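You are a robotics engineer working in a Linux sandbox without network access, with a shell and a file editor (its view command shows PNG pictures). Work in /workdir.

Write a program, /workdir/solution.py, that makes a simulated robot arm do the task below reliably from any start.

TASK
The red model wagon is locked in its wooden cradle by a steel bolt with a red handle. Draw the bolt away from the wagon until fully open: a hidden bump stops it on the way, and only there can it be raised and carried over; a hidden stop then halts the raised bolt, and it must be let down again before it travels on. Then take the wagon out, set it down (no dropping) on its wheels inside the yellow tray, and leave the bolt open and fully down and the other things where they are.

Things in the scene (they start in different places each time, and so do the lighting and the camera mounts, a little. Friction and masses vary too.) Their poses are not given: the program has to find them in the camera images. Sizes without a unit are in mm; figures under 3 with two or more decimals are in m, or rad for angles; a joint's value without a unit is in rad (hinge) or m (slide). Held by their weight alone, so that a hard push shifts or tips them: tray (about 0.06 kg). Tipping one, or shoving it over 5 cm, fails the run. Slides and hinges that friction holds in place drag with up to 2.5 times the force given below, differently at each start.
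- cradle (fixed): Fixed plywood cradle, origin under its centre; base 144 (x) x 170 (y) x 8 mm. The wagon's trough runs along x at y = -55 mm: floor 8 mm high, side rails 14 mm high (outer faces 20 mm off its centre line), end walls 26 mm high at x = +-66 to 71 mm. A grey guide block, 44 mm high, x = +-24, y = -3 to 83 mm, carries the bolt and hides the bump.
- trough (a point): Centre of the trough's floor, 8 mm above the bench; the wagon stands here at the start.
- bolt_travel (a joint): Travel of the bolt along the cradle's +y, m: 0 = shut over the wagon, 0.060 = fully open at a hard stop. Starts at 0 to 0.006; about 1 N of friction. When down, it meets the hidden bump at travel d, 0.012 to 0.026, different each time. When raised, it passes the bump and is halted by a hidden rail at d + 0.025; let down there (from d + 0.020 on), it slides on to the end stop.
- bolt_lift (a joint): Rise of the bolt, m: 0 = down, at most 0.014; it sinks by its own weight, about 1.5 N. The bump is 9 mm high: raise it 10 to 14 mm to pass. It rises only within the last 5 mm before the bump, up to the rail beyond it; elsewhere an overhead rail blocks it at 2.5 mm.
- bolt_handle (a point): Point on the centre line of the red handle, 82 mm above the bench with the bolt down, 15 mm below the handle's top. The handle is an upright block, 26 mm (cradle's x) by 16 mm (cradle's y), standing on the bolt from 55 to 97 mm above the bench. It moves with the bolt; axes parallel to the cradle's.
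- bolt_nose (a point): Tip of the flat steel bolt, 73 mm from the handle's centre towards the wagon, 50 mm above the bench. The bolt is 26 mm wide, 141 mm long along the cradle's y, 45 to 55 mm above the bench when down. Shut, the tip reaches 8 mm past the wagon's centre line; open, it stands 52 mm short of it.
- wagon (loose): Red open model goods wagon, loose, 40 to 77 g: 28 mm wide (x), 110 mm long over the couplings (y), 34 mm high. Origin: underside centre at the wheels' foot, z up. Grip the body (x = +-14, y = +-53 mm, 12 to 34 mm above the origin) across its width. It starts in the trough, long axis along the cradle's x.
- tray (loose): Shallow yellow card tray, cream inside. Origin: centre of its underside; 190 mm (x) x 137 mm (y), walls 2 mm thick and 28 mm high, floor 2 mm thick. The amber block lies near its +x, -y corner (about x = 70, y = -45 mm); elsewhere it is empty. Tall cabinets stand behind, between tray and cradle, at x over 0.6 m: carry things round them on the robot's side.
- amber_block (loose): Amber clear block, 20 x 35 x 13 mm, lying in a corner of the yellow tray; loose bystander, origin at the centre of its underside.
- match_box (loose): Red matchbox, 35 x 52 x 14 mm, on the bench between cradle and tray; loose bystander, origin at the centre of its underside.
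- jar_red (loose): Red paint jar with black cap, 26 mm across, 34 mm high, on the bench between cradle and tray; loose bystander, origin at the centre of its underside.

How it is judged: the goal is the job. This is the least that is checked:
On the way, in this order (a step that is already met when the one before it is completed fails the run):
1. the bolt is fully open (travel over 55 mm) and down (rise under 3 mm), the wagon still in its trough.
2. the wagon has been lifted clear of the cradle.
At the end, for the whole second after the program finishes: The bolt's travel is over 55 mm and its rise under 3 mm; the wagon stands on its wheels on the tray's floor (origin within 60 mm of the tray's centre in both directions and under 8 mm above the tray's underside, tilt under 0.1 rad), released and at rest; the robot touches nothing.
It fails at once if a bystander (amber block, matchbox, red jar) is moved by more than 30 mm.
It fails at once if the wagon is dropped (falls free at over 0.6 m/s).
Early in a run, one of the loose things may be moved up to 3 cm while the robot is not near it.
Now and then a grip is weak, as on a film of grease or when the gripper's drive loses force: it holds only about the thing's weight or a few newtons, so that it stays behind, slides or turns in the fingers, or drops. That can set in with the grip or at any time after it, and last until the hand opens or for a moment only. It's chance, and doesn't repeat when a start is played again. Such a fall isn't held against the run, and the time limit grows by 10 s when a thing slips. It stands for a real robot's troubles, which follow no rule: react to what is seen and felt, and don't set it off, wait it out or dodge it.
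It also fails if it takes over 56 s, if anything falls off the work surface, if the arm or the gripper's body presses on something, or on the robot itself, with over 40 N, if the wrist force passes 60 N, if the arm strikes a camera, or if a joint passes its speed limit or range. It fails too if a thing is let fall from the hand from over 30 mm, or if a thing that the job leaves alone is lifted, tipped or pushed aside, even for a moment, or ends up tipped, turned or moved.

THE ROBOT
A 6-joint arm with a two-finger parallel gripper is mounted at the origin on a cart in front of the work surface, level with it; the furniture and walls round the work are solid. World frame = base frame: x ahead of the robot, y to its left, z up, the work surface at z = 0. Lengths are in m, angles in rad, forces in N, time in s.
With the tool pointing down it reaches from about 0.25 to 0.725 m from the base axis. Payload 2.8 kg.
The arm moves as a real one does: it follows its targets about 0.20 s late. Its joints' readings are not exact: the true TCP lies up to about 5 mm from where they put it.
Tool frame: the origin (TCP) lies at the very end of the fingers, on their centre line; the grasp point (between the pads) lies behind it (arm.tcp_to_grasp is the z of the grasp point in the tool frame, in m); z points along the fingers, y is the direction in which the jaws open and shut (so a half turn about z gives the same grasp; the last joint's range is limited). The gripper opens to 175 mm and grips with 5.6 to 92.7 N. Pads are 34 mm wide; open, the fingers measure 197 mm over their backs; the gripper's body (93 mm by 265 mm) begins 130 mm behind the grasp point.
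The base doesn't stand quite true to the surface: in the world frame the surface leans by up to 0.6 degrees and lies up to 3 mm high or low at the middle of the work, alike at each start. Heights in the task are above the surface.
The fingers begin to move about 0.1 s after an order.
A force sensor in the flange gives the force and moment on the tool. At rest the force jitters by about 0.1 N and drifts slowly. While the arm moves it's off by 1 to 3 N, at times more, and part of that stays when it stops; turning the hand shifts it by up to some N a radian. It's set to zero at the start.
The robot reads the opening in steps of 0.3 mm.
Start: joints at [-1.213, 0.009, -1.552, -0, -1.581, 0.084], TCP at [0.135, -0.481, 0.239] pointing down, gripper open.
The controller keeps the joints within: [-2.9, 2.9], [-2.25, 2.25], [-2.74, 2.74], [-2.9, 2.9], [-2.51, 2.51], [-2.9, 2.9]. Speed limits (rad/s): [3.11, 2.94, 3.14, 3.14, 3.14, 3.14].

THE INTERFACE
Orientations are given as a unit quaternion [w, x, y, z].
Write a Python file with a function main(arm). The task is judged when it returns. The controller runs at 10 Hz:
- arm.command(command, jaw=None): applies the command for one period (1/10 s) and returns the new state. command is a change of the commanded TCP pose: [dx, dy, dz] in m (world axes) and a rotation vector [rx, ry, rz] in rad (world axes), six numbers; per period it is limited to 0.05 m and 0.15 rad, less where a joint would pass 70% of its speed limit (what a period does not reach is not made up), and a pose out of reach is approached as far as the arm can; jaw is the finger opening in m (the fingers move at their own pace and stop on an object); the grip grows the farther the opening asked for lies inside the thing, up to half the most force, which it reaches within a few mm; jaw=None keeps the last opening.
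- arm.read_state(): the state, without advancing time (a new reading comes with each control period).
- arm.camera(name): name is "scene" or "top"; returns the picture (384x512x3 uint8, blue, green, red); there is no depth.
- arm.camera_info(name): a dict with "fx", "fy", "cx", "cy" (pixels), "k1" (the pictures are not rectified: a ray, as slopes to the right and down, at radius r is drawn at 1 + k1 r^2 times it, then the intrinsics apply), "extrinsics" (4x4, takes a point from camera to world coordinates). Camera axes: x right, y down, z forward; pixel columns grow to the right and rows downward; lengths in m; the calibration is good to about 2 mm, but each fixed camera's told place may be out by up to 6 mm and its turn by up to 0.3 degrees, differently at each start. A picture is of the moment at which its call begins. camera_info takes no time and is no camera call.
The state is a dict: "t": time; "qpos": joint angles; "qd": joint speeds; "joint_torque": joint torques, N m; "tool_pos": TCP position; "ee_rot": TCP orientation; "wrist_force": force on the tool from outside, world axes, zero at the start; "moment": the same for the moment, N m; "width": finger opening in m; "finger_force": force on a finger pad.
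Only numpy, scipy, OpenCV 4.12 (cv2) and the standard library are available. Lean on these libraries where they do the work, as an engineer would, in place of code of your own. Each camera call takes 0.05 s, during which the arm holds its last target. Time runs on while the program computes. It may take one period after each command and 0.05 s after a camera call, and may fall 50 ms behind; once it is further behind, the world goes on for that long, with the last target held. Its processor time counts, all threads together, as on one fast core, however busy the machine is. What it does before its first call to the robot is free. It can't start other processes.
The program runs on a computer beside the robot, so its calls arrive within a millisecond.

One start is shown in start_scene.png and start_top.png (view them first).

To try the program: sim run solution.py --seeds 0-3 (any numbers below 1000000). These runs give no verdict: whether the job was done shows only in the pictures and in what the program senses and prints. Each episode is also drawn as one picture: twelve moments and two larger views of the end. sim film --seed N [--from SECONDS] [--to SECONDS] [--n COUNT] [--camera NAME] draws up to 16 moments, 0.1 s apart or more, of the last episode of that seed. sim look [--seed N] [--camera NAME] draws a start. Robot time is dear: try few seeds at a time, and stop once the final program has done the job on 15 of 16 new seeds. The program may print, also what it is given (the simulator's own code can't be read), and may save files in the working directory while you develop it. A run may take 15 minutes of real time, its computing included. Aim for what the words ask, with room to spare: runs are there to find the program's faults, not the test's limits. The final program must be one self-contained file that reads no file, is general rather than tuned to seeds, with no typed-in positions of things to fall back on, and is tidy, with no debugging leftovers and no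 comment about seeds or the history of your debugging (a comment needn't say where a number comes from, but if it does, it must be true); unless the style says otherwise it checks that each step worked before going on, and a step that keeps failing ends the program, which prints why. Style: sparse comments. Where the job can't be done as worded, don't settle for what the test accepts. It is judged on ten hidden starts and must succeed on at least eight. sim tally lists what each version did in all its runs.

View /workdir/start_scene.png

View /workdir/start_top.png

```bash
cd /workdir; ls -la; sim --help; sim run --help; sim look --help; sim film --help; nproc; python3 -V
```

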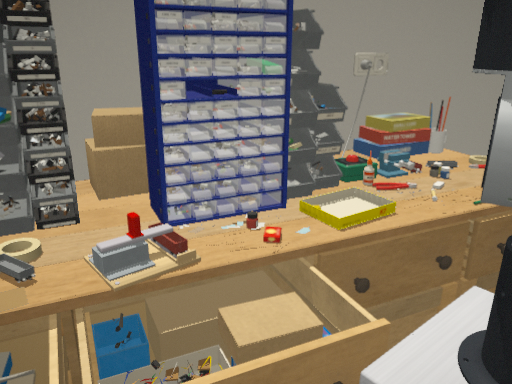

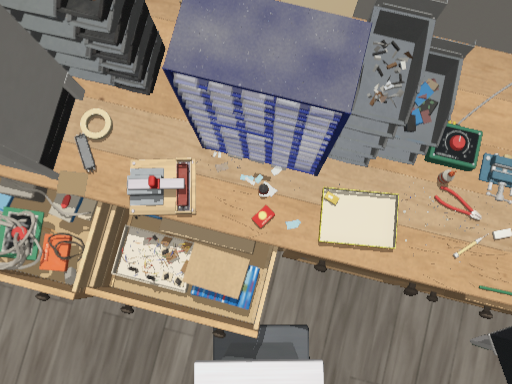

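```text
total 580
drwxr-xr-x  3 agent agent   4096 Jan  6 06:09 .
drwxr-xr-x 23 root  root    4096 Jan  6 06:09 ..
drwxr-xr-x  2 agent agent   4096 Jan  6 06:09 pics
-rw-r--r--  1 agent agent 304255 Jan  1  1970 start_scene.png
-rw-r--r--  1 agent agent 273819 Jan  1  1970 start_top.png
usage: sim [-h] {run,look,film,tally} ...

positional arguments:
  {run,look,film,tally}

options:
  -h, --help            show this help message and exit
usage: sim run [-h] [--seeds SEEDS] [--film] program

positional arguments:
  program

options:
  -h, --help     show this help message and exit
  --seeds SEEDS
  --film
usage: sim look [-h] [--seed SEED] [--camera CAMERA]

options:
  -h, --help       show this help message and exit
  --seed SEED
  --camera CAMERA
usage: sim film [-h] [--seed SEED] [--from START] [--to STOP] [--n N]
                [--camera CAMERA]

options:
  -h, --help       show this help message and exit
  --seed SEED
  --from START
  --to STOP
  --n N
  --camera CAMERA
4
Python 3.13.15
```

```bash
cd /workdir; mkdir -p data; cat > grab.py <<'E'
import numpy as np, cv2, pickle, time, os
def main(arm):
    d={}
    for n in ("scene","top"):
        d[n]=arm.camera(n); d[n+"_i"]=arm.camera_info(n)
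        d[n+"2"]=arm.camera(n)
    d["s"]=arm.read_state()
    k=len(os.listdir("/workdir/data"))
    print(k,d["scene_i"],d["top_i"],d["s"],arm.tcp_to_grasp,[a for a in dir(arm) if a[0]!='_'])
    pickle.dump(d,open(f"/workdir/data/{time.time():.3f}_{os.getpid()}.pkl","wb"))
E
sim run grab.py --seeds 0-1; ls data pics; sim look --seed 2; sim tally
python3 -c "
import cv2
a=cv2.imread('start_top.png');b=cv2.imread('start_scene.png')
r=lambda x:cv2.resize(x,None,fx=6,fy=6,interpolation=cv2.INTER_CUBIC)
import numpy as np
cv2.imwrite('z.png',np.vstack([np.hstack([r(a[140:230,110:230]),r(a[170:260,300:420])]),np.hstack([r(b[200:290,80:200]),r(b[160:250,290:410])])]))"
```

View /workdir/z.png

```text
seed 0: ran (1.5 s)
  peaks (forces smoothed over 0.04 s; joint_speed as a share of its limit): {'wrist_N': 0.05, 'joint_speed': 0.0}
  printed:
    1 {'fx': 422.12647937501384, 'fy': 422.12647937501384, 'cx': 255.72356767154756, 'cy': 189.13862263147573, 'k1': 0.00694100431318319, 'extrinsics': array([[-0.690905  , -0.21777271,  0.68936589, -0.09095254],
           [-0.72221891,  0.25065448, -0.64464888,  0.53752368],
           [-0.03240571, -0.94326422, -0.330458  ,  0.37383744],
           [ 0.        ,  0.        ,  0.        ,  1.        ]])} {'fx': 542.2391723355264, 'fy': 542.2391723355264, 'cx': 259.5606547851682, 'cy': 194.95404270137934, 'k1': -0.004735188648328823, 'extrinsics': array([[ 0.00263558, -0.9896056 ,  0.1437839 ,  0.37619684],
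           [-0.99998502, -0.00191831,  0.00512694, -0.01983492],
           [-0.00479782, -0.14379526, -0.98959583,  1.38038989],
           [ 0.        ,  0.        ,  0.        ,  1.        ]])} {'t': 0.2, 'qpos': array([-1.21340058e+00,  8.92227208e-03, -1.55300546e+00,  1.13665243e-04,
           -1.58090009e+00,  8.36004623e-02]), 'qd': array([-7.17578228e-04, -5.35564081e-05,  3.92828654e-04,  9.78851746e-04,
           -1.80019664e-03,  6.54727808e-04]), 'joint_torque': array([-1.12632828e-01, -3.51437178e+01,  2.56522052e+01, -1.20952134e+00,
            2.18390938e-02, -4.87869201e-02]), 'tool_pos': array([ 0.13510641, -0.48103414,  0.23790306]), 'ee_rot': array([-3.78614223e-04,  7.96990541e-01, -6.03991468e-01, -4.91216188e-04]), 'wrist_force': array([-0.19798322, -0.05998247, -0.22169615]), 'moment': array([-0.0047562 ,  0.00277808, -0.00374853]), 'finger_force': 0.0, 'width': 0.17493599999999998} -0.0115 ['PlanningError', 'camera', 'camera_info', 'command', 'read_state', 'tcp_to_grasp']
seed 1: ran (1.5 s)
  peaks (forces smoothed over 0.04 s; joint_speed as a share of its limit): {'wrist_N': 0.05, 'joint_speed': 0.0}
  printed:
    0 {'fx': 422.12647937501384, 'fy': 422.12647937501384, 'cx': 255.72356767154756, 'cy': 189.13862263147573, 'k1': 0.00694100431318319, 'extrinsics': array([[-0.66228828, -0.24364822,  0.70852649, -0.07478703],
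           [-0.74915722,  0.23015315, -0.62112235,  0.55588967],
           [-0.01173425, -0.94215979, -0.33495856,  0.3766655 ],
           [ 0.        ,  0.        ,  0.        ,  1.        ]])} {'fx': 542.2391723355264, 'fy': 542.2391723355264, 'cx': 259.5606547851682, 'cy': 194.95404270137934, 'k1': -0.004735188648328823, 'extrinsics': array([[-1.91919660e-02, -9.92661313e-01,  1.19395088e-01,
             3.75982268e-01],
           [-9.99812635e-01,  1.93558615e-02,  2.13113602e-04,
            -3.04945145e-02],
           [-2.52254441e-03, -1.19368627e-01, -9.92846800e-01,
             1.37583249e+00],
           [ 0.00000000e+00,  0.00000000e+00,  0.00000000e+00,
             1.00000000e+00]])} {'t': 0.2, 'qpos': array([-1.21340636e+00,  8.92140868e-03, -1.55300067e+00,  1.06740111e-04,
           -1.58089625e+00,  8.36005199e-02]), 'qd': array([-5.34323136e-06, -4.34723401e-04, -8.90551706e-04,  1.68623496e-04,
           -1.35972155e-03,  4.01467263e-04]), 'joint_torque': array([-1.54020321e-01, -3.51081519e+01,  2.56212280e+01, -1.22348208e+00,
            1.52563131e-02, -3.81347906e-03]), 'tool_pos': array([ 0.13510222, -0.48103922,  0.23790621]), 'ee_rot': array([-3.73148892e-04,  7.96988760e-01, -6.03993823e-01, -4.89057539e-04]), 'wrist_force': array([-0.07482268, -0.06966184, -0.17278819]), 'moment': array([-0.00157273, -0.00103741,  0.00253408]), 'finger_force': 0.0, 'width': 0.17493599999999998} -0.0115 ['PlanningError', 'camera', 'camera_info', 'command', 'read_state', 'tcp_to_grasp']
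2 run
data:
1799215815.085_889.pkl
1799215815.117_888.pkl

pics:
picture: /workdir/pics/look_1.png
version 1, grab.py: 2 runs, on seeds 0-1; peak wrist force 0 N, highest fall 0 mm, largest shift of a thing to be left alone 0 mm
The program as it stands hasn't run.
```

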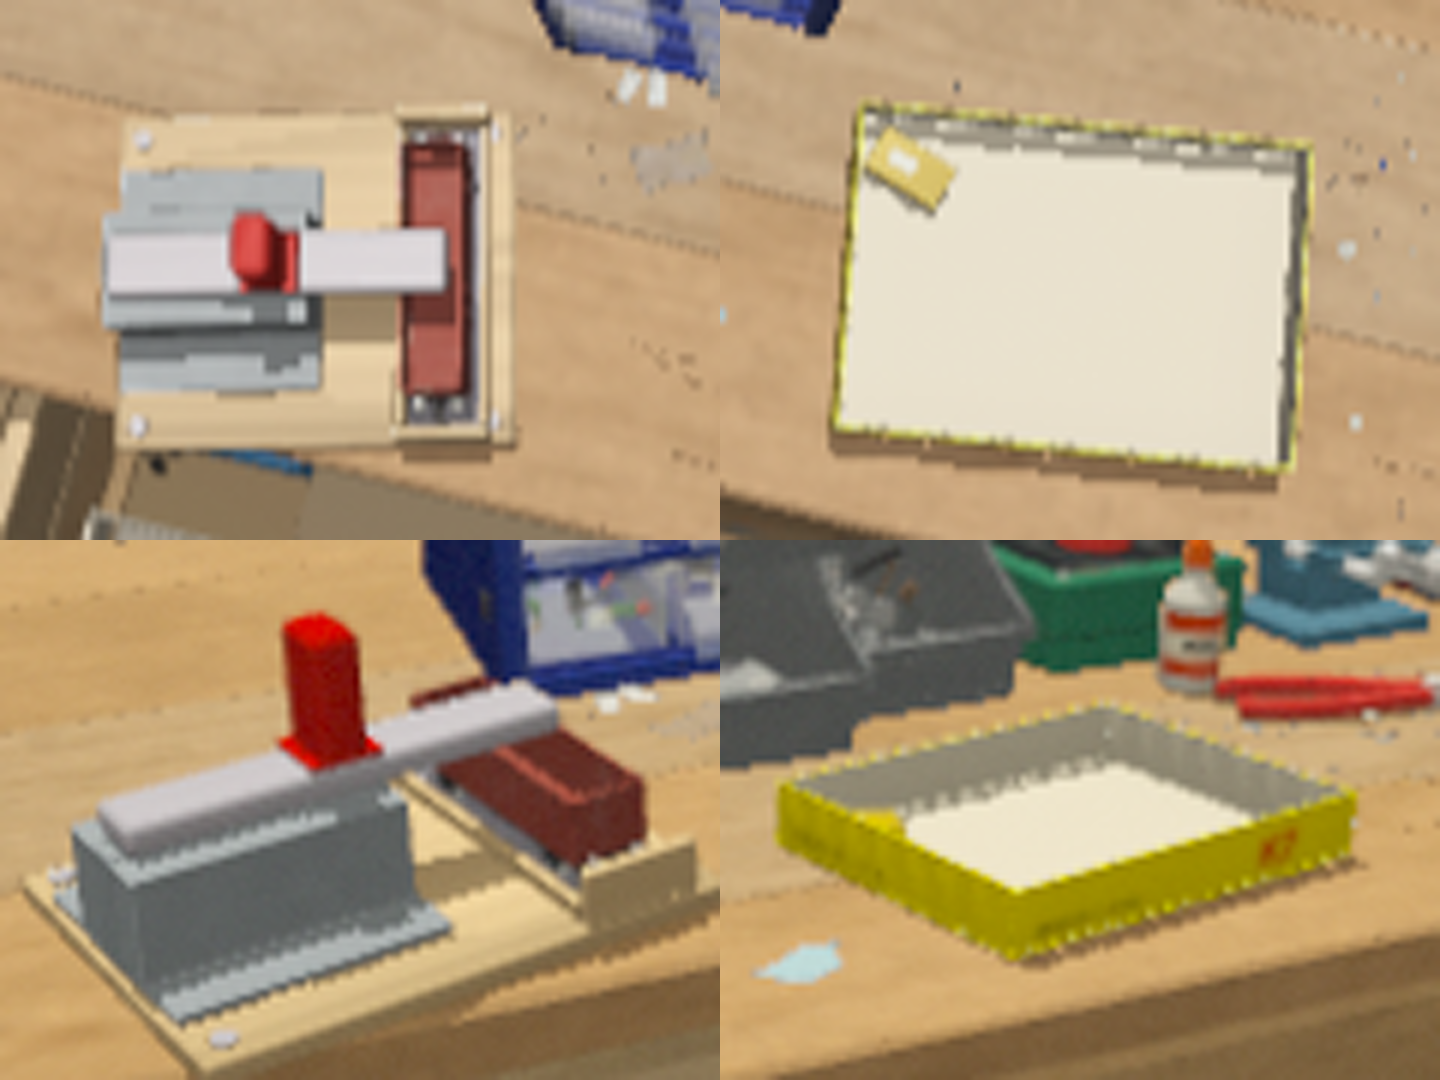

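```bash
cd /workdir; sed -i '/print(k/d' grab.py; sim run grab.py --seeds 2-11 | grep -c ran
cat > m.py <<'E'
import glob,pickle,cv2,numpy as np
D=[pickle.load(open(f,'rb')) for f in sorted(glob.glob('data/*.pkl'))]
for n in('top','scene'):
    cv2.imwrite(f'm_{n}.png',np.vstack([np.hstack([d[n] for d in D[i:i+3]]) for i in range(0,12,3)]))
print(np.std(D[0]['top'].astype(float)-D[0]['top2']))
E
python3 m.py
```

View /workdir/m_top.png

View /workdir/m_scene.png

```text
10
0.6450802533750722
```

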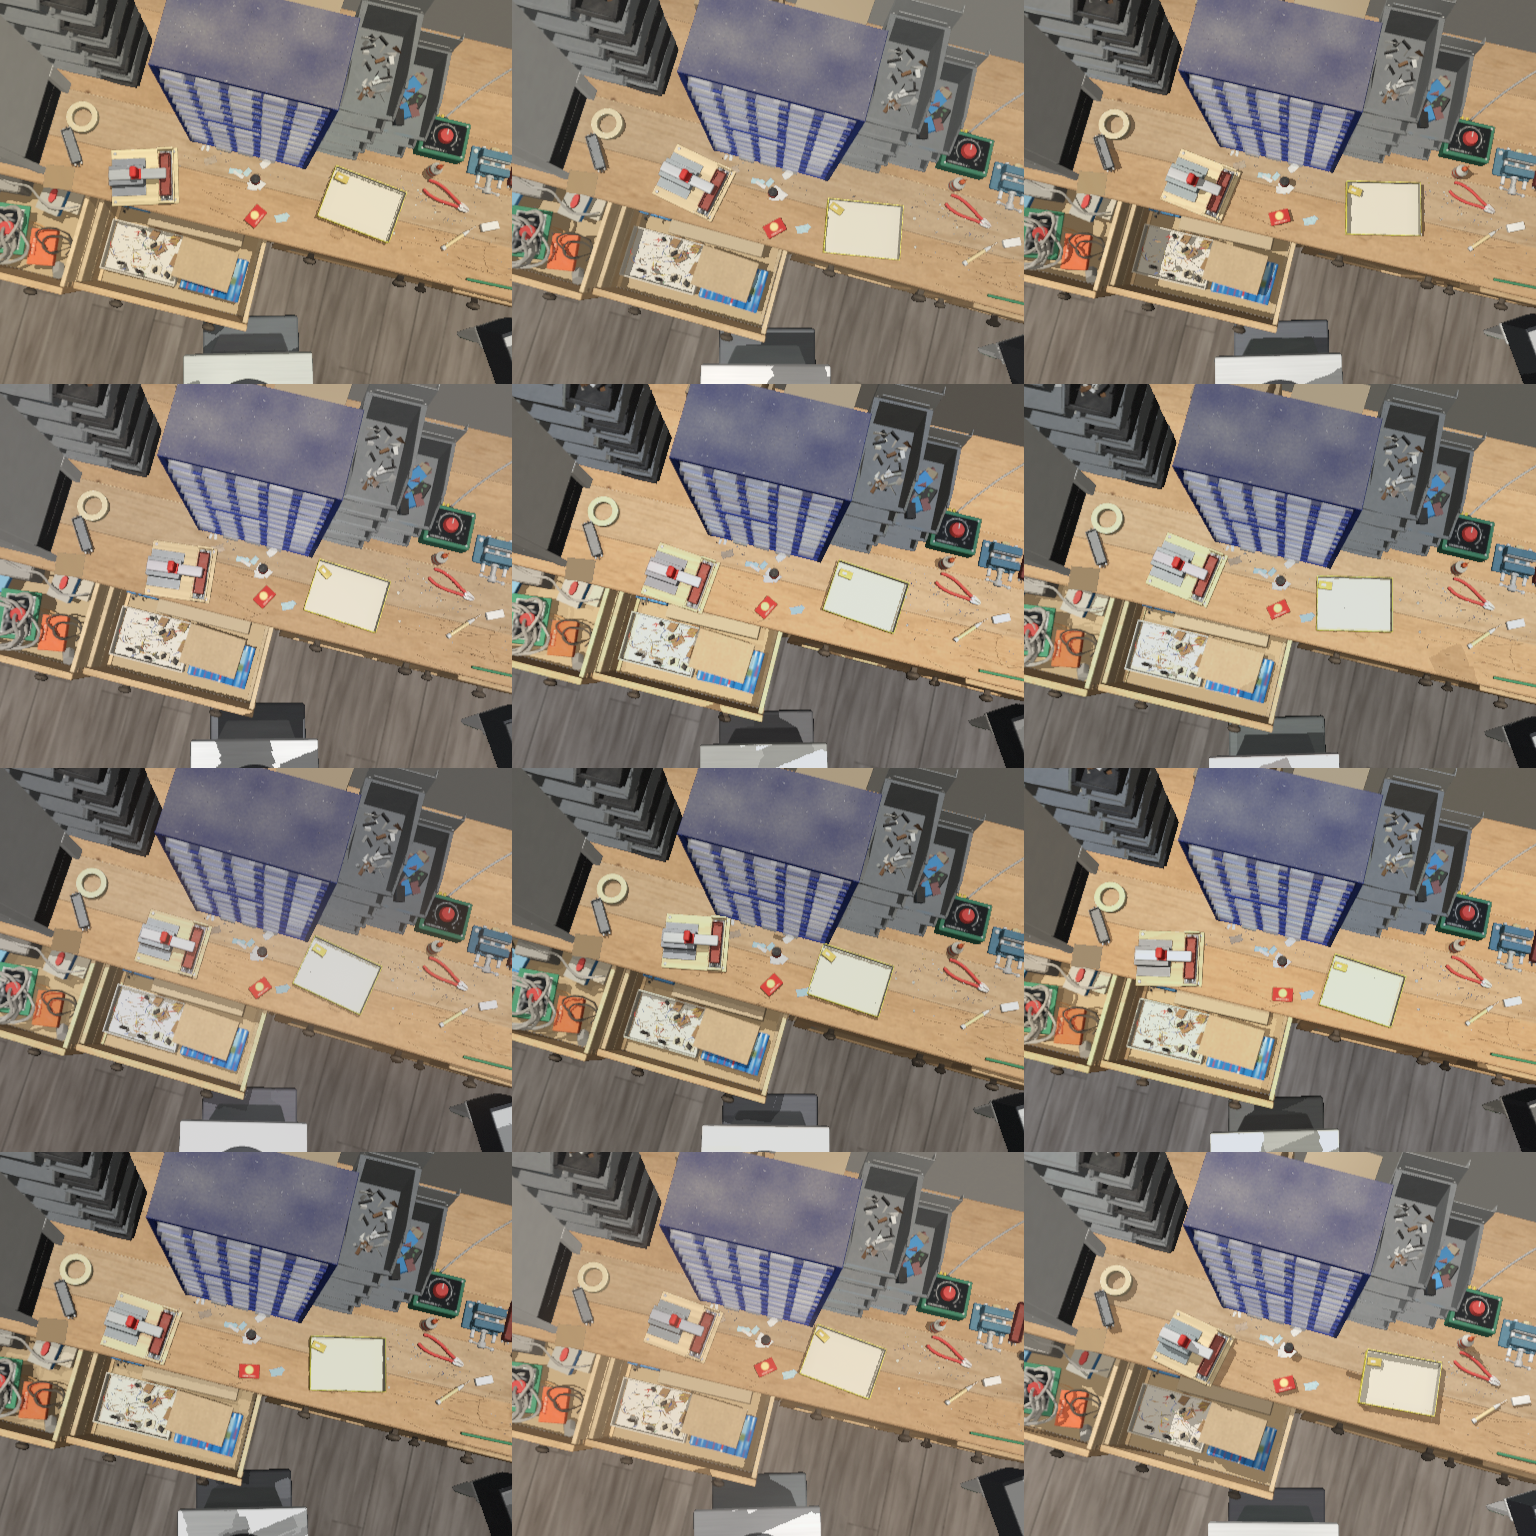

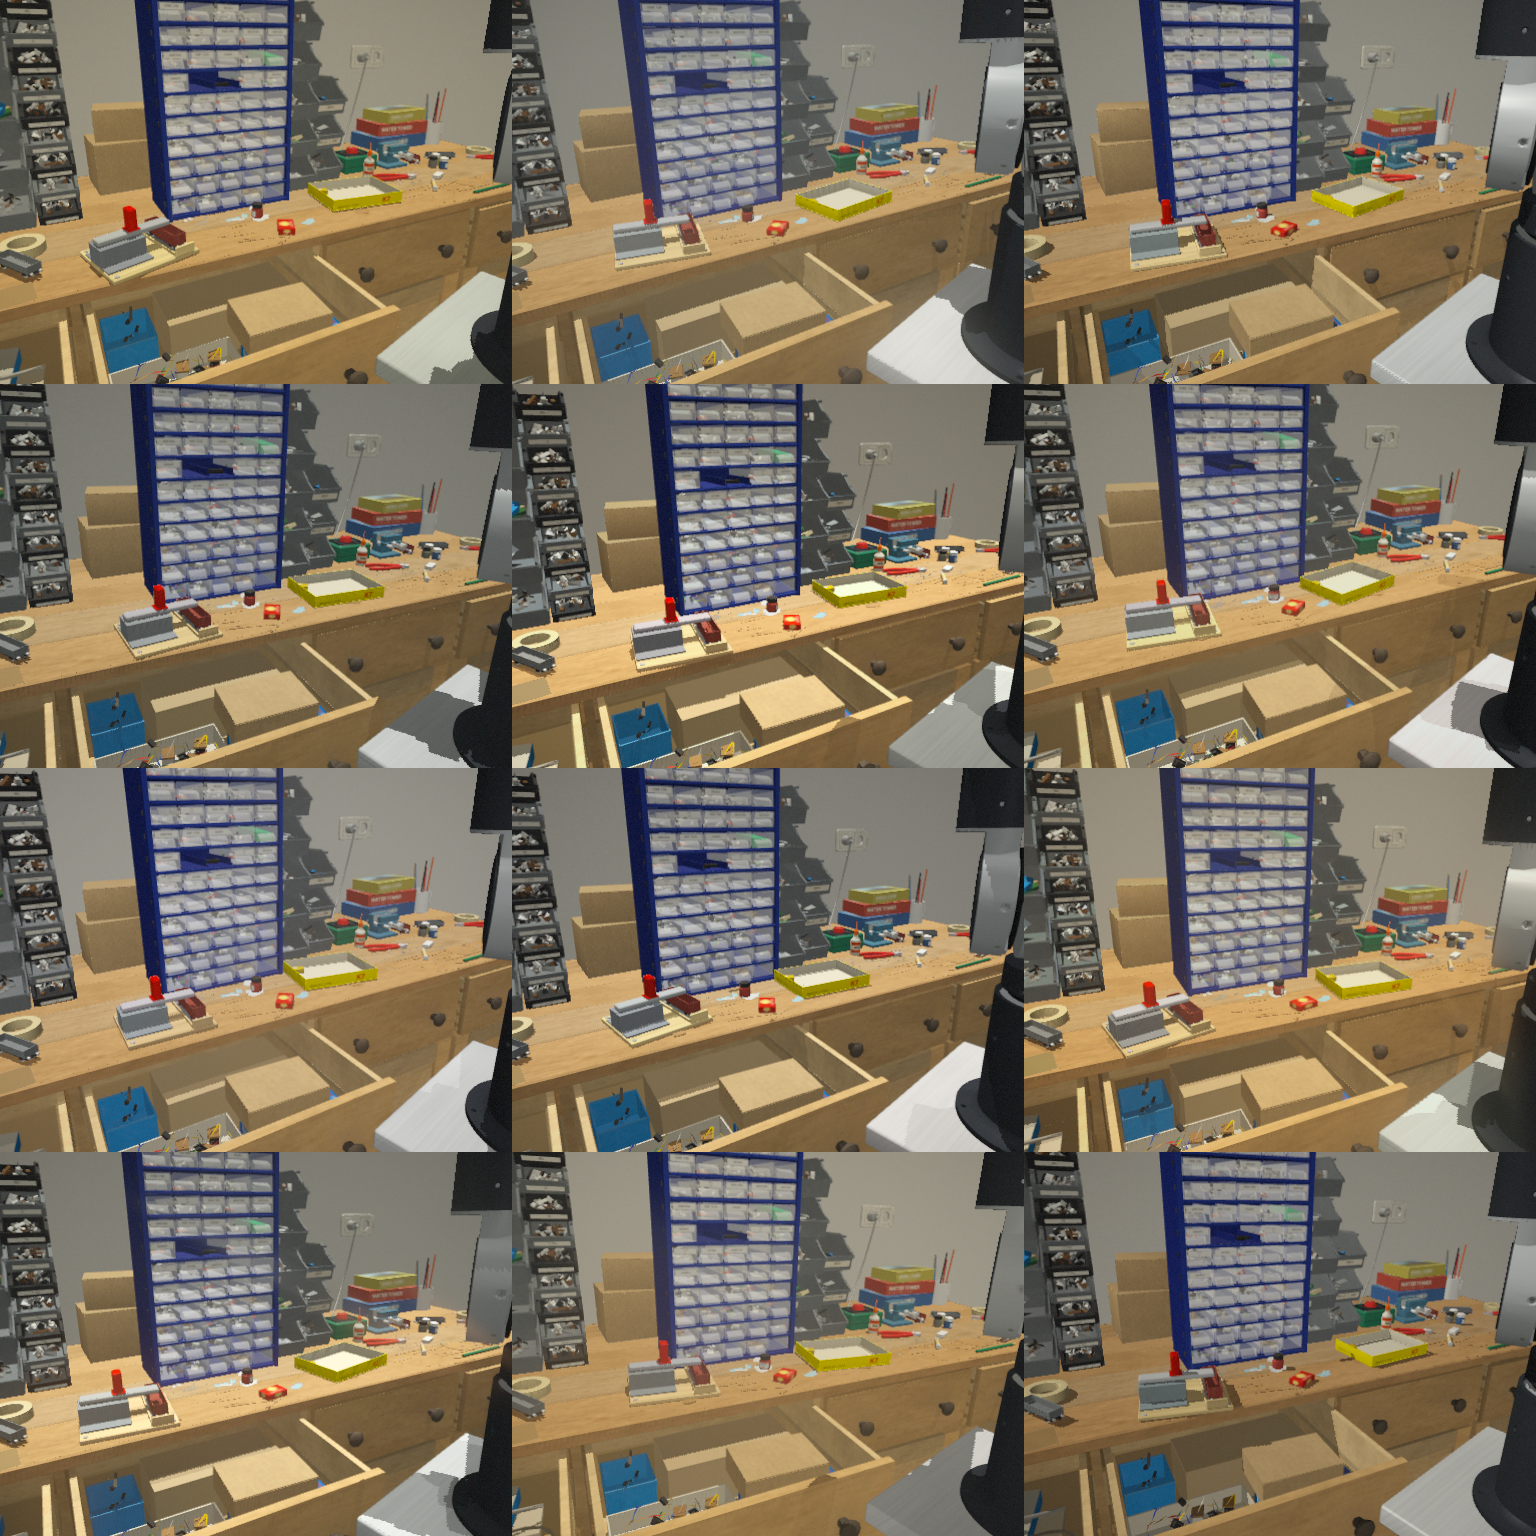

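```bash
cd /workdir; cat > m.py <<'E'
import glob,pickle,cv2,numpy as np
D=[pickle.load(open(f,'rb')) for f in sorted(glob.glob('data/*.pkl'))]
def proj(i,P):
    T=np.array(i['extrinsics']);c=(P-T[:3,3])@T[:3,:3];s=c[...,:2]/c[...,2:]
    s=s*(1+i['k1']*(s**2).sum(-1,keepdims=True));return s*[i['fx'],i['fy']]+[i['cx'],i['cy']]
def ortho(d,z,x0,x1,y0,y1,r,n='top'):
    X,Y=np.meshgrid(np.arange(x1,x0,-r),np.arange(y1,y0,-r),indexing='ij')
    uv=proj(d[n+'_i'],np.dstack([X,Y,X*0+z])).astype(np.float32)
    return cv2.remap(d[n],uv,None,cv2.INTER_CUBIC)
if __name__=='__main__':
    o=ortho(D[1],0,.2,.9,-.65,.65,.001)
    for x in range(0,700,100): cv2.line(o,(0,x),(1300,x),(0,255,0),1);cv2.putText(o,f'{.9-x/1000:.1f}',(0,x+14),0,.5,(0,255,255))
    for y in range(50,1300,100): cv2.line(o,(y,0),(y,700),(0,255,0),1);cv2.putText(o,f'{.65-y/1000:.1f}',(y,690),0,.5,(0,255,255))
    cv2.imwrite('z.png',o)
    cv2.imwrite('z2.png',np.vstack([np.hstack([ortho(d,.055,.42,.68,.15,.45,.0007) for d in D[i:i+4]]) for i in range(0,12,4)]))
E
python3 m.py
```

View /workdir/z.png

View /workdir/z2.png

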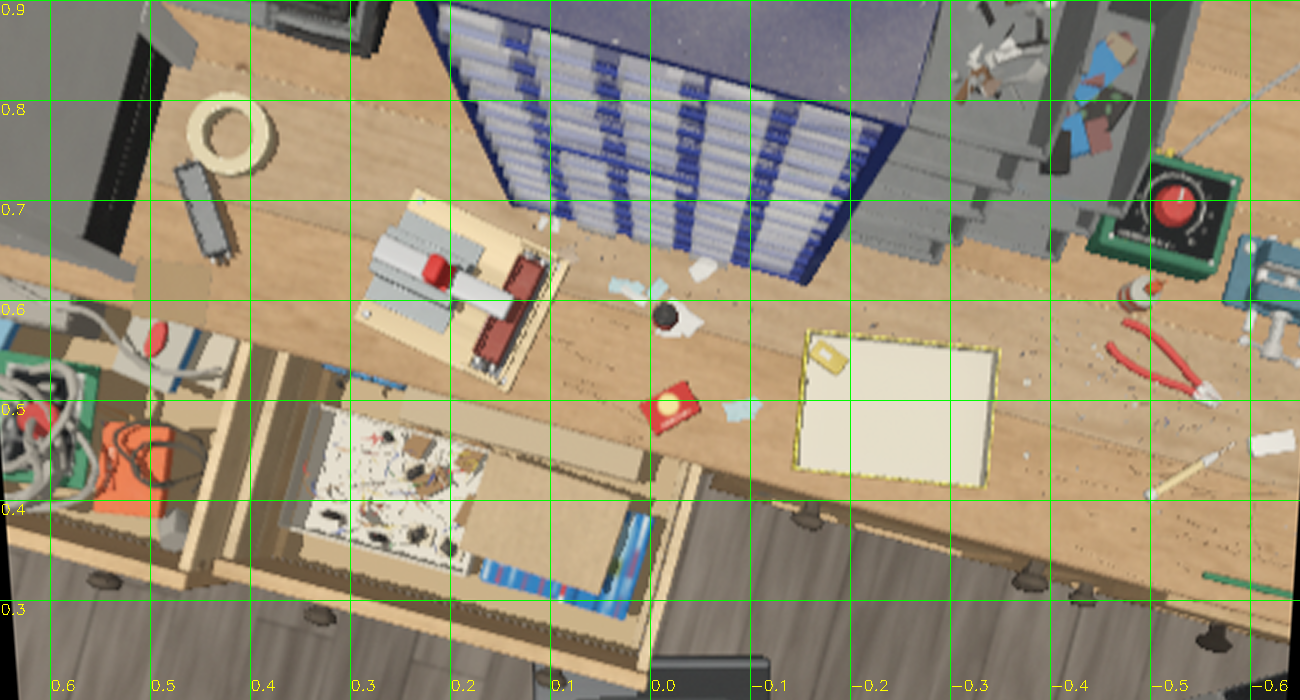

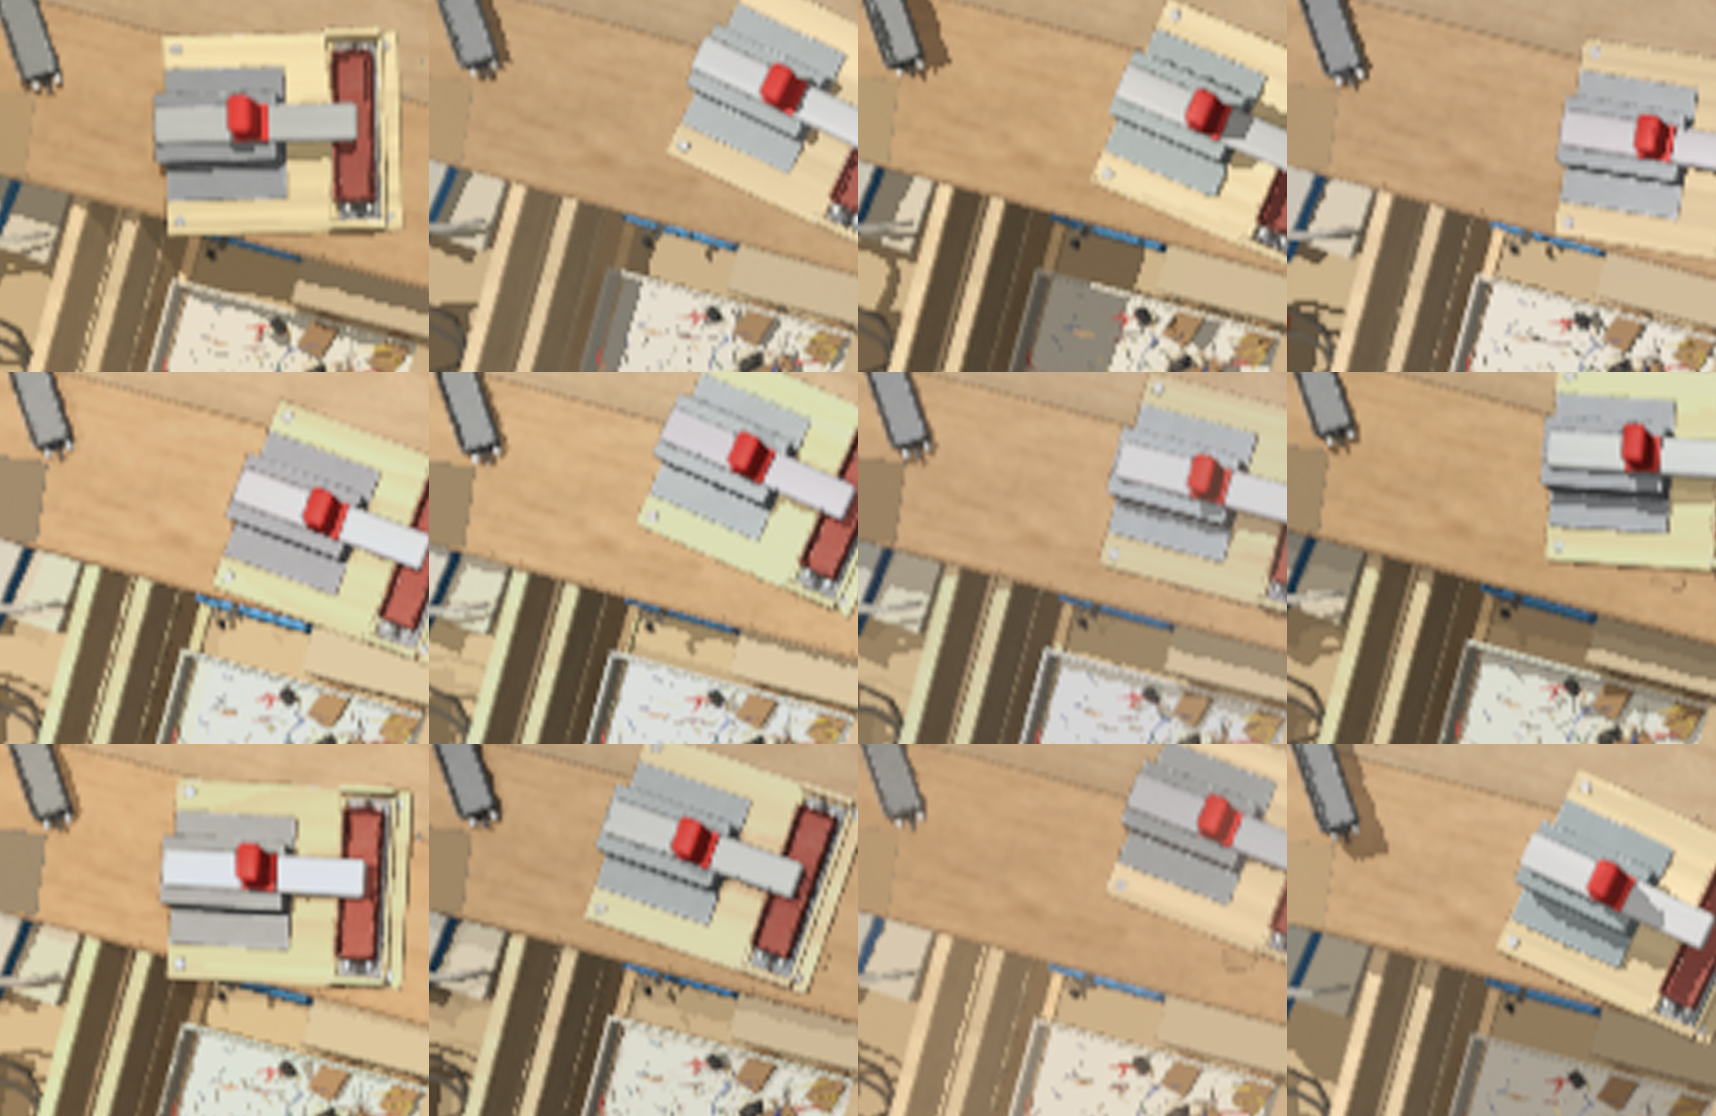

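```bash
cd /workdir; cat > v.py <<'E'
from m import *
r=lambda x,k=3:cv2.resize(x,None,fx=k,fy=k,interpolation=cv2.INTER_NEAREST)
rows=[]
for k in (0,6,10,11):
    a=D[k]['top'][140:280,100:440].astype(np.float32)+1;b,g,R=cv2.split(a)
    red=(R-g)/(R+g)-0.5*np.maximum(g-b,0)/(R+g); yel=(np.minimum(g,R)-b-2*np.abs(R-g))/(R+g)
    f=lambda x,s:cv2.cvtColor(np.clip(x*s,0,255).astype(np.uint8),cv2.COLOR_GRAY2BGR)
    rows.append(np.hstack([a.clip(0,255).astype(np.uint8),f(red,500),f(yel+.15,700)]))
cv2.imwrite('z.png',r(np.vstack(rows),2))
cv2.imwrite('z2.png',np.hstack([r(D[1]['scene'][40:240,110:310],4),r(D[1]['top'][20:220,150:350],4)]))
E
python3 v.py
```

View /workdir/z.png

View /workdir/z2.png

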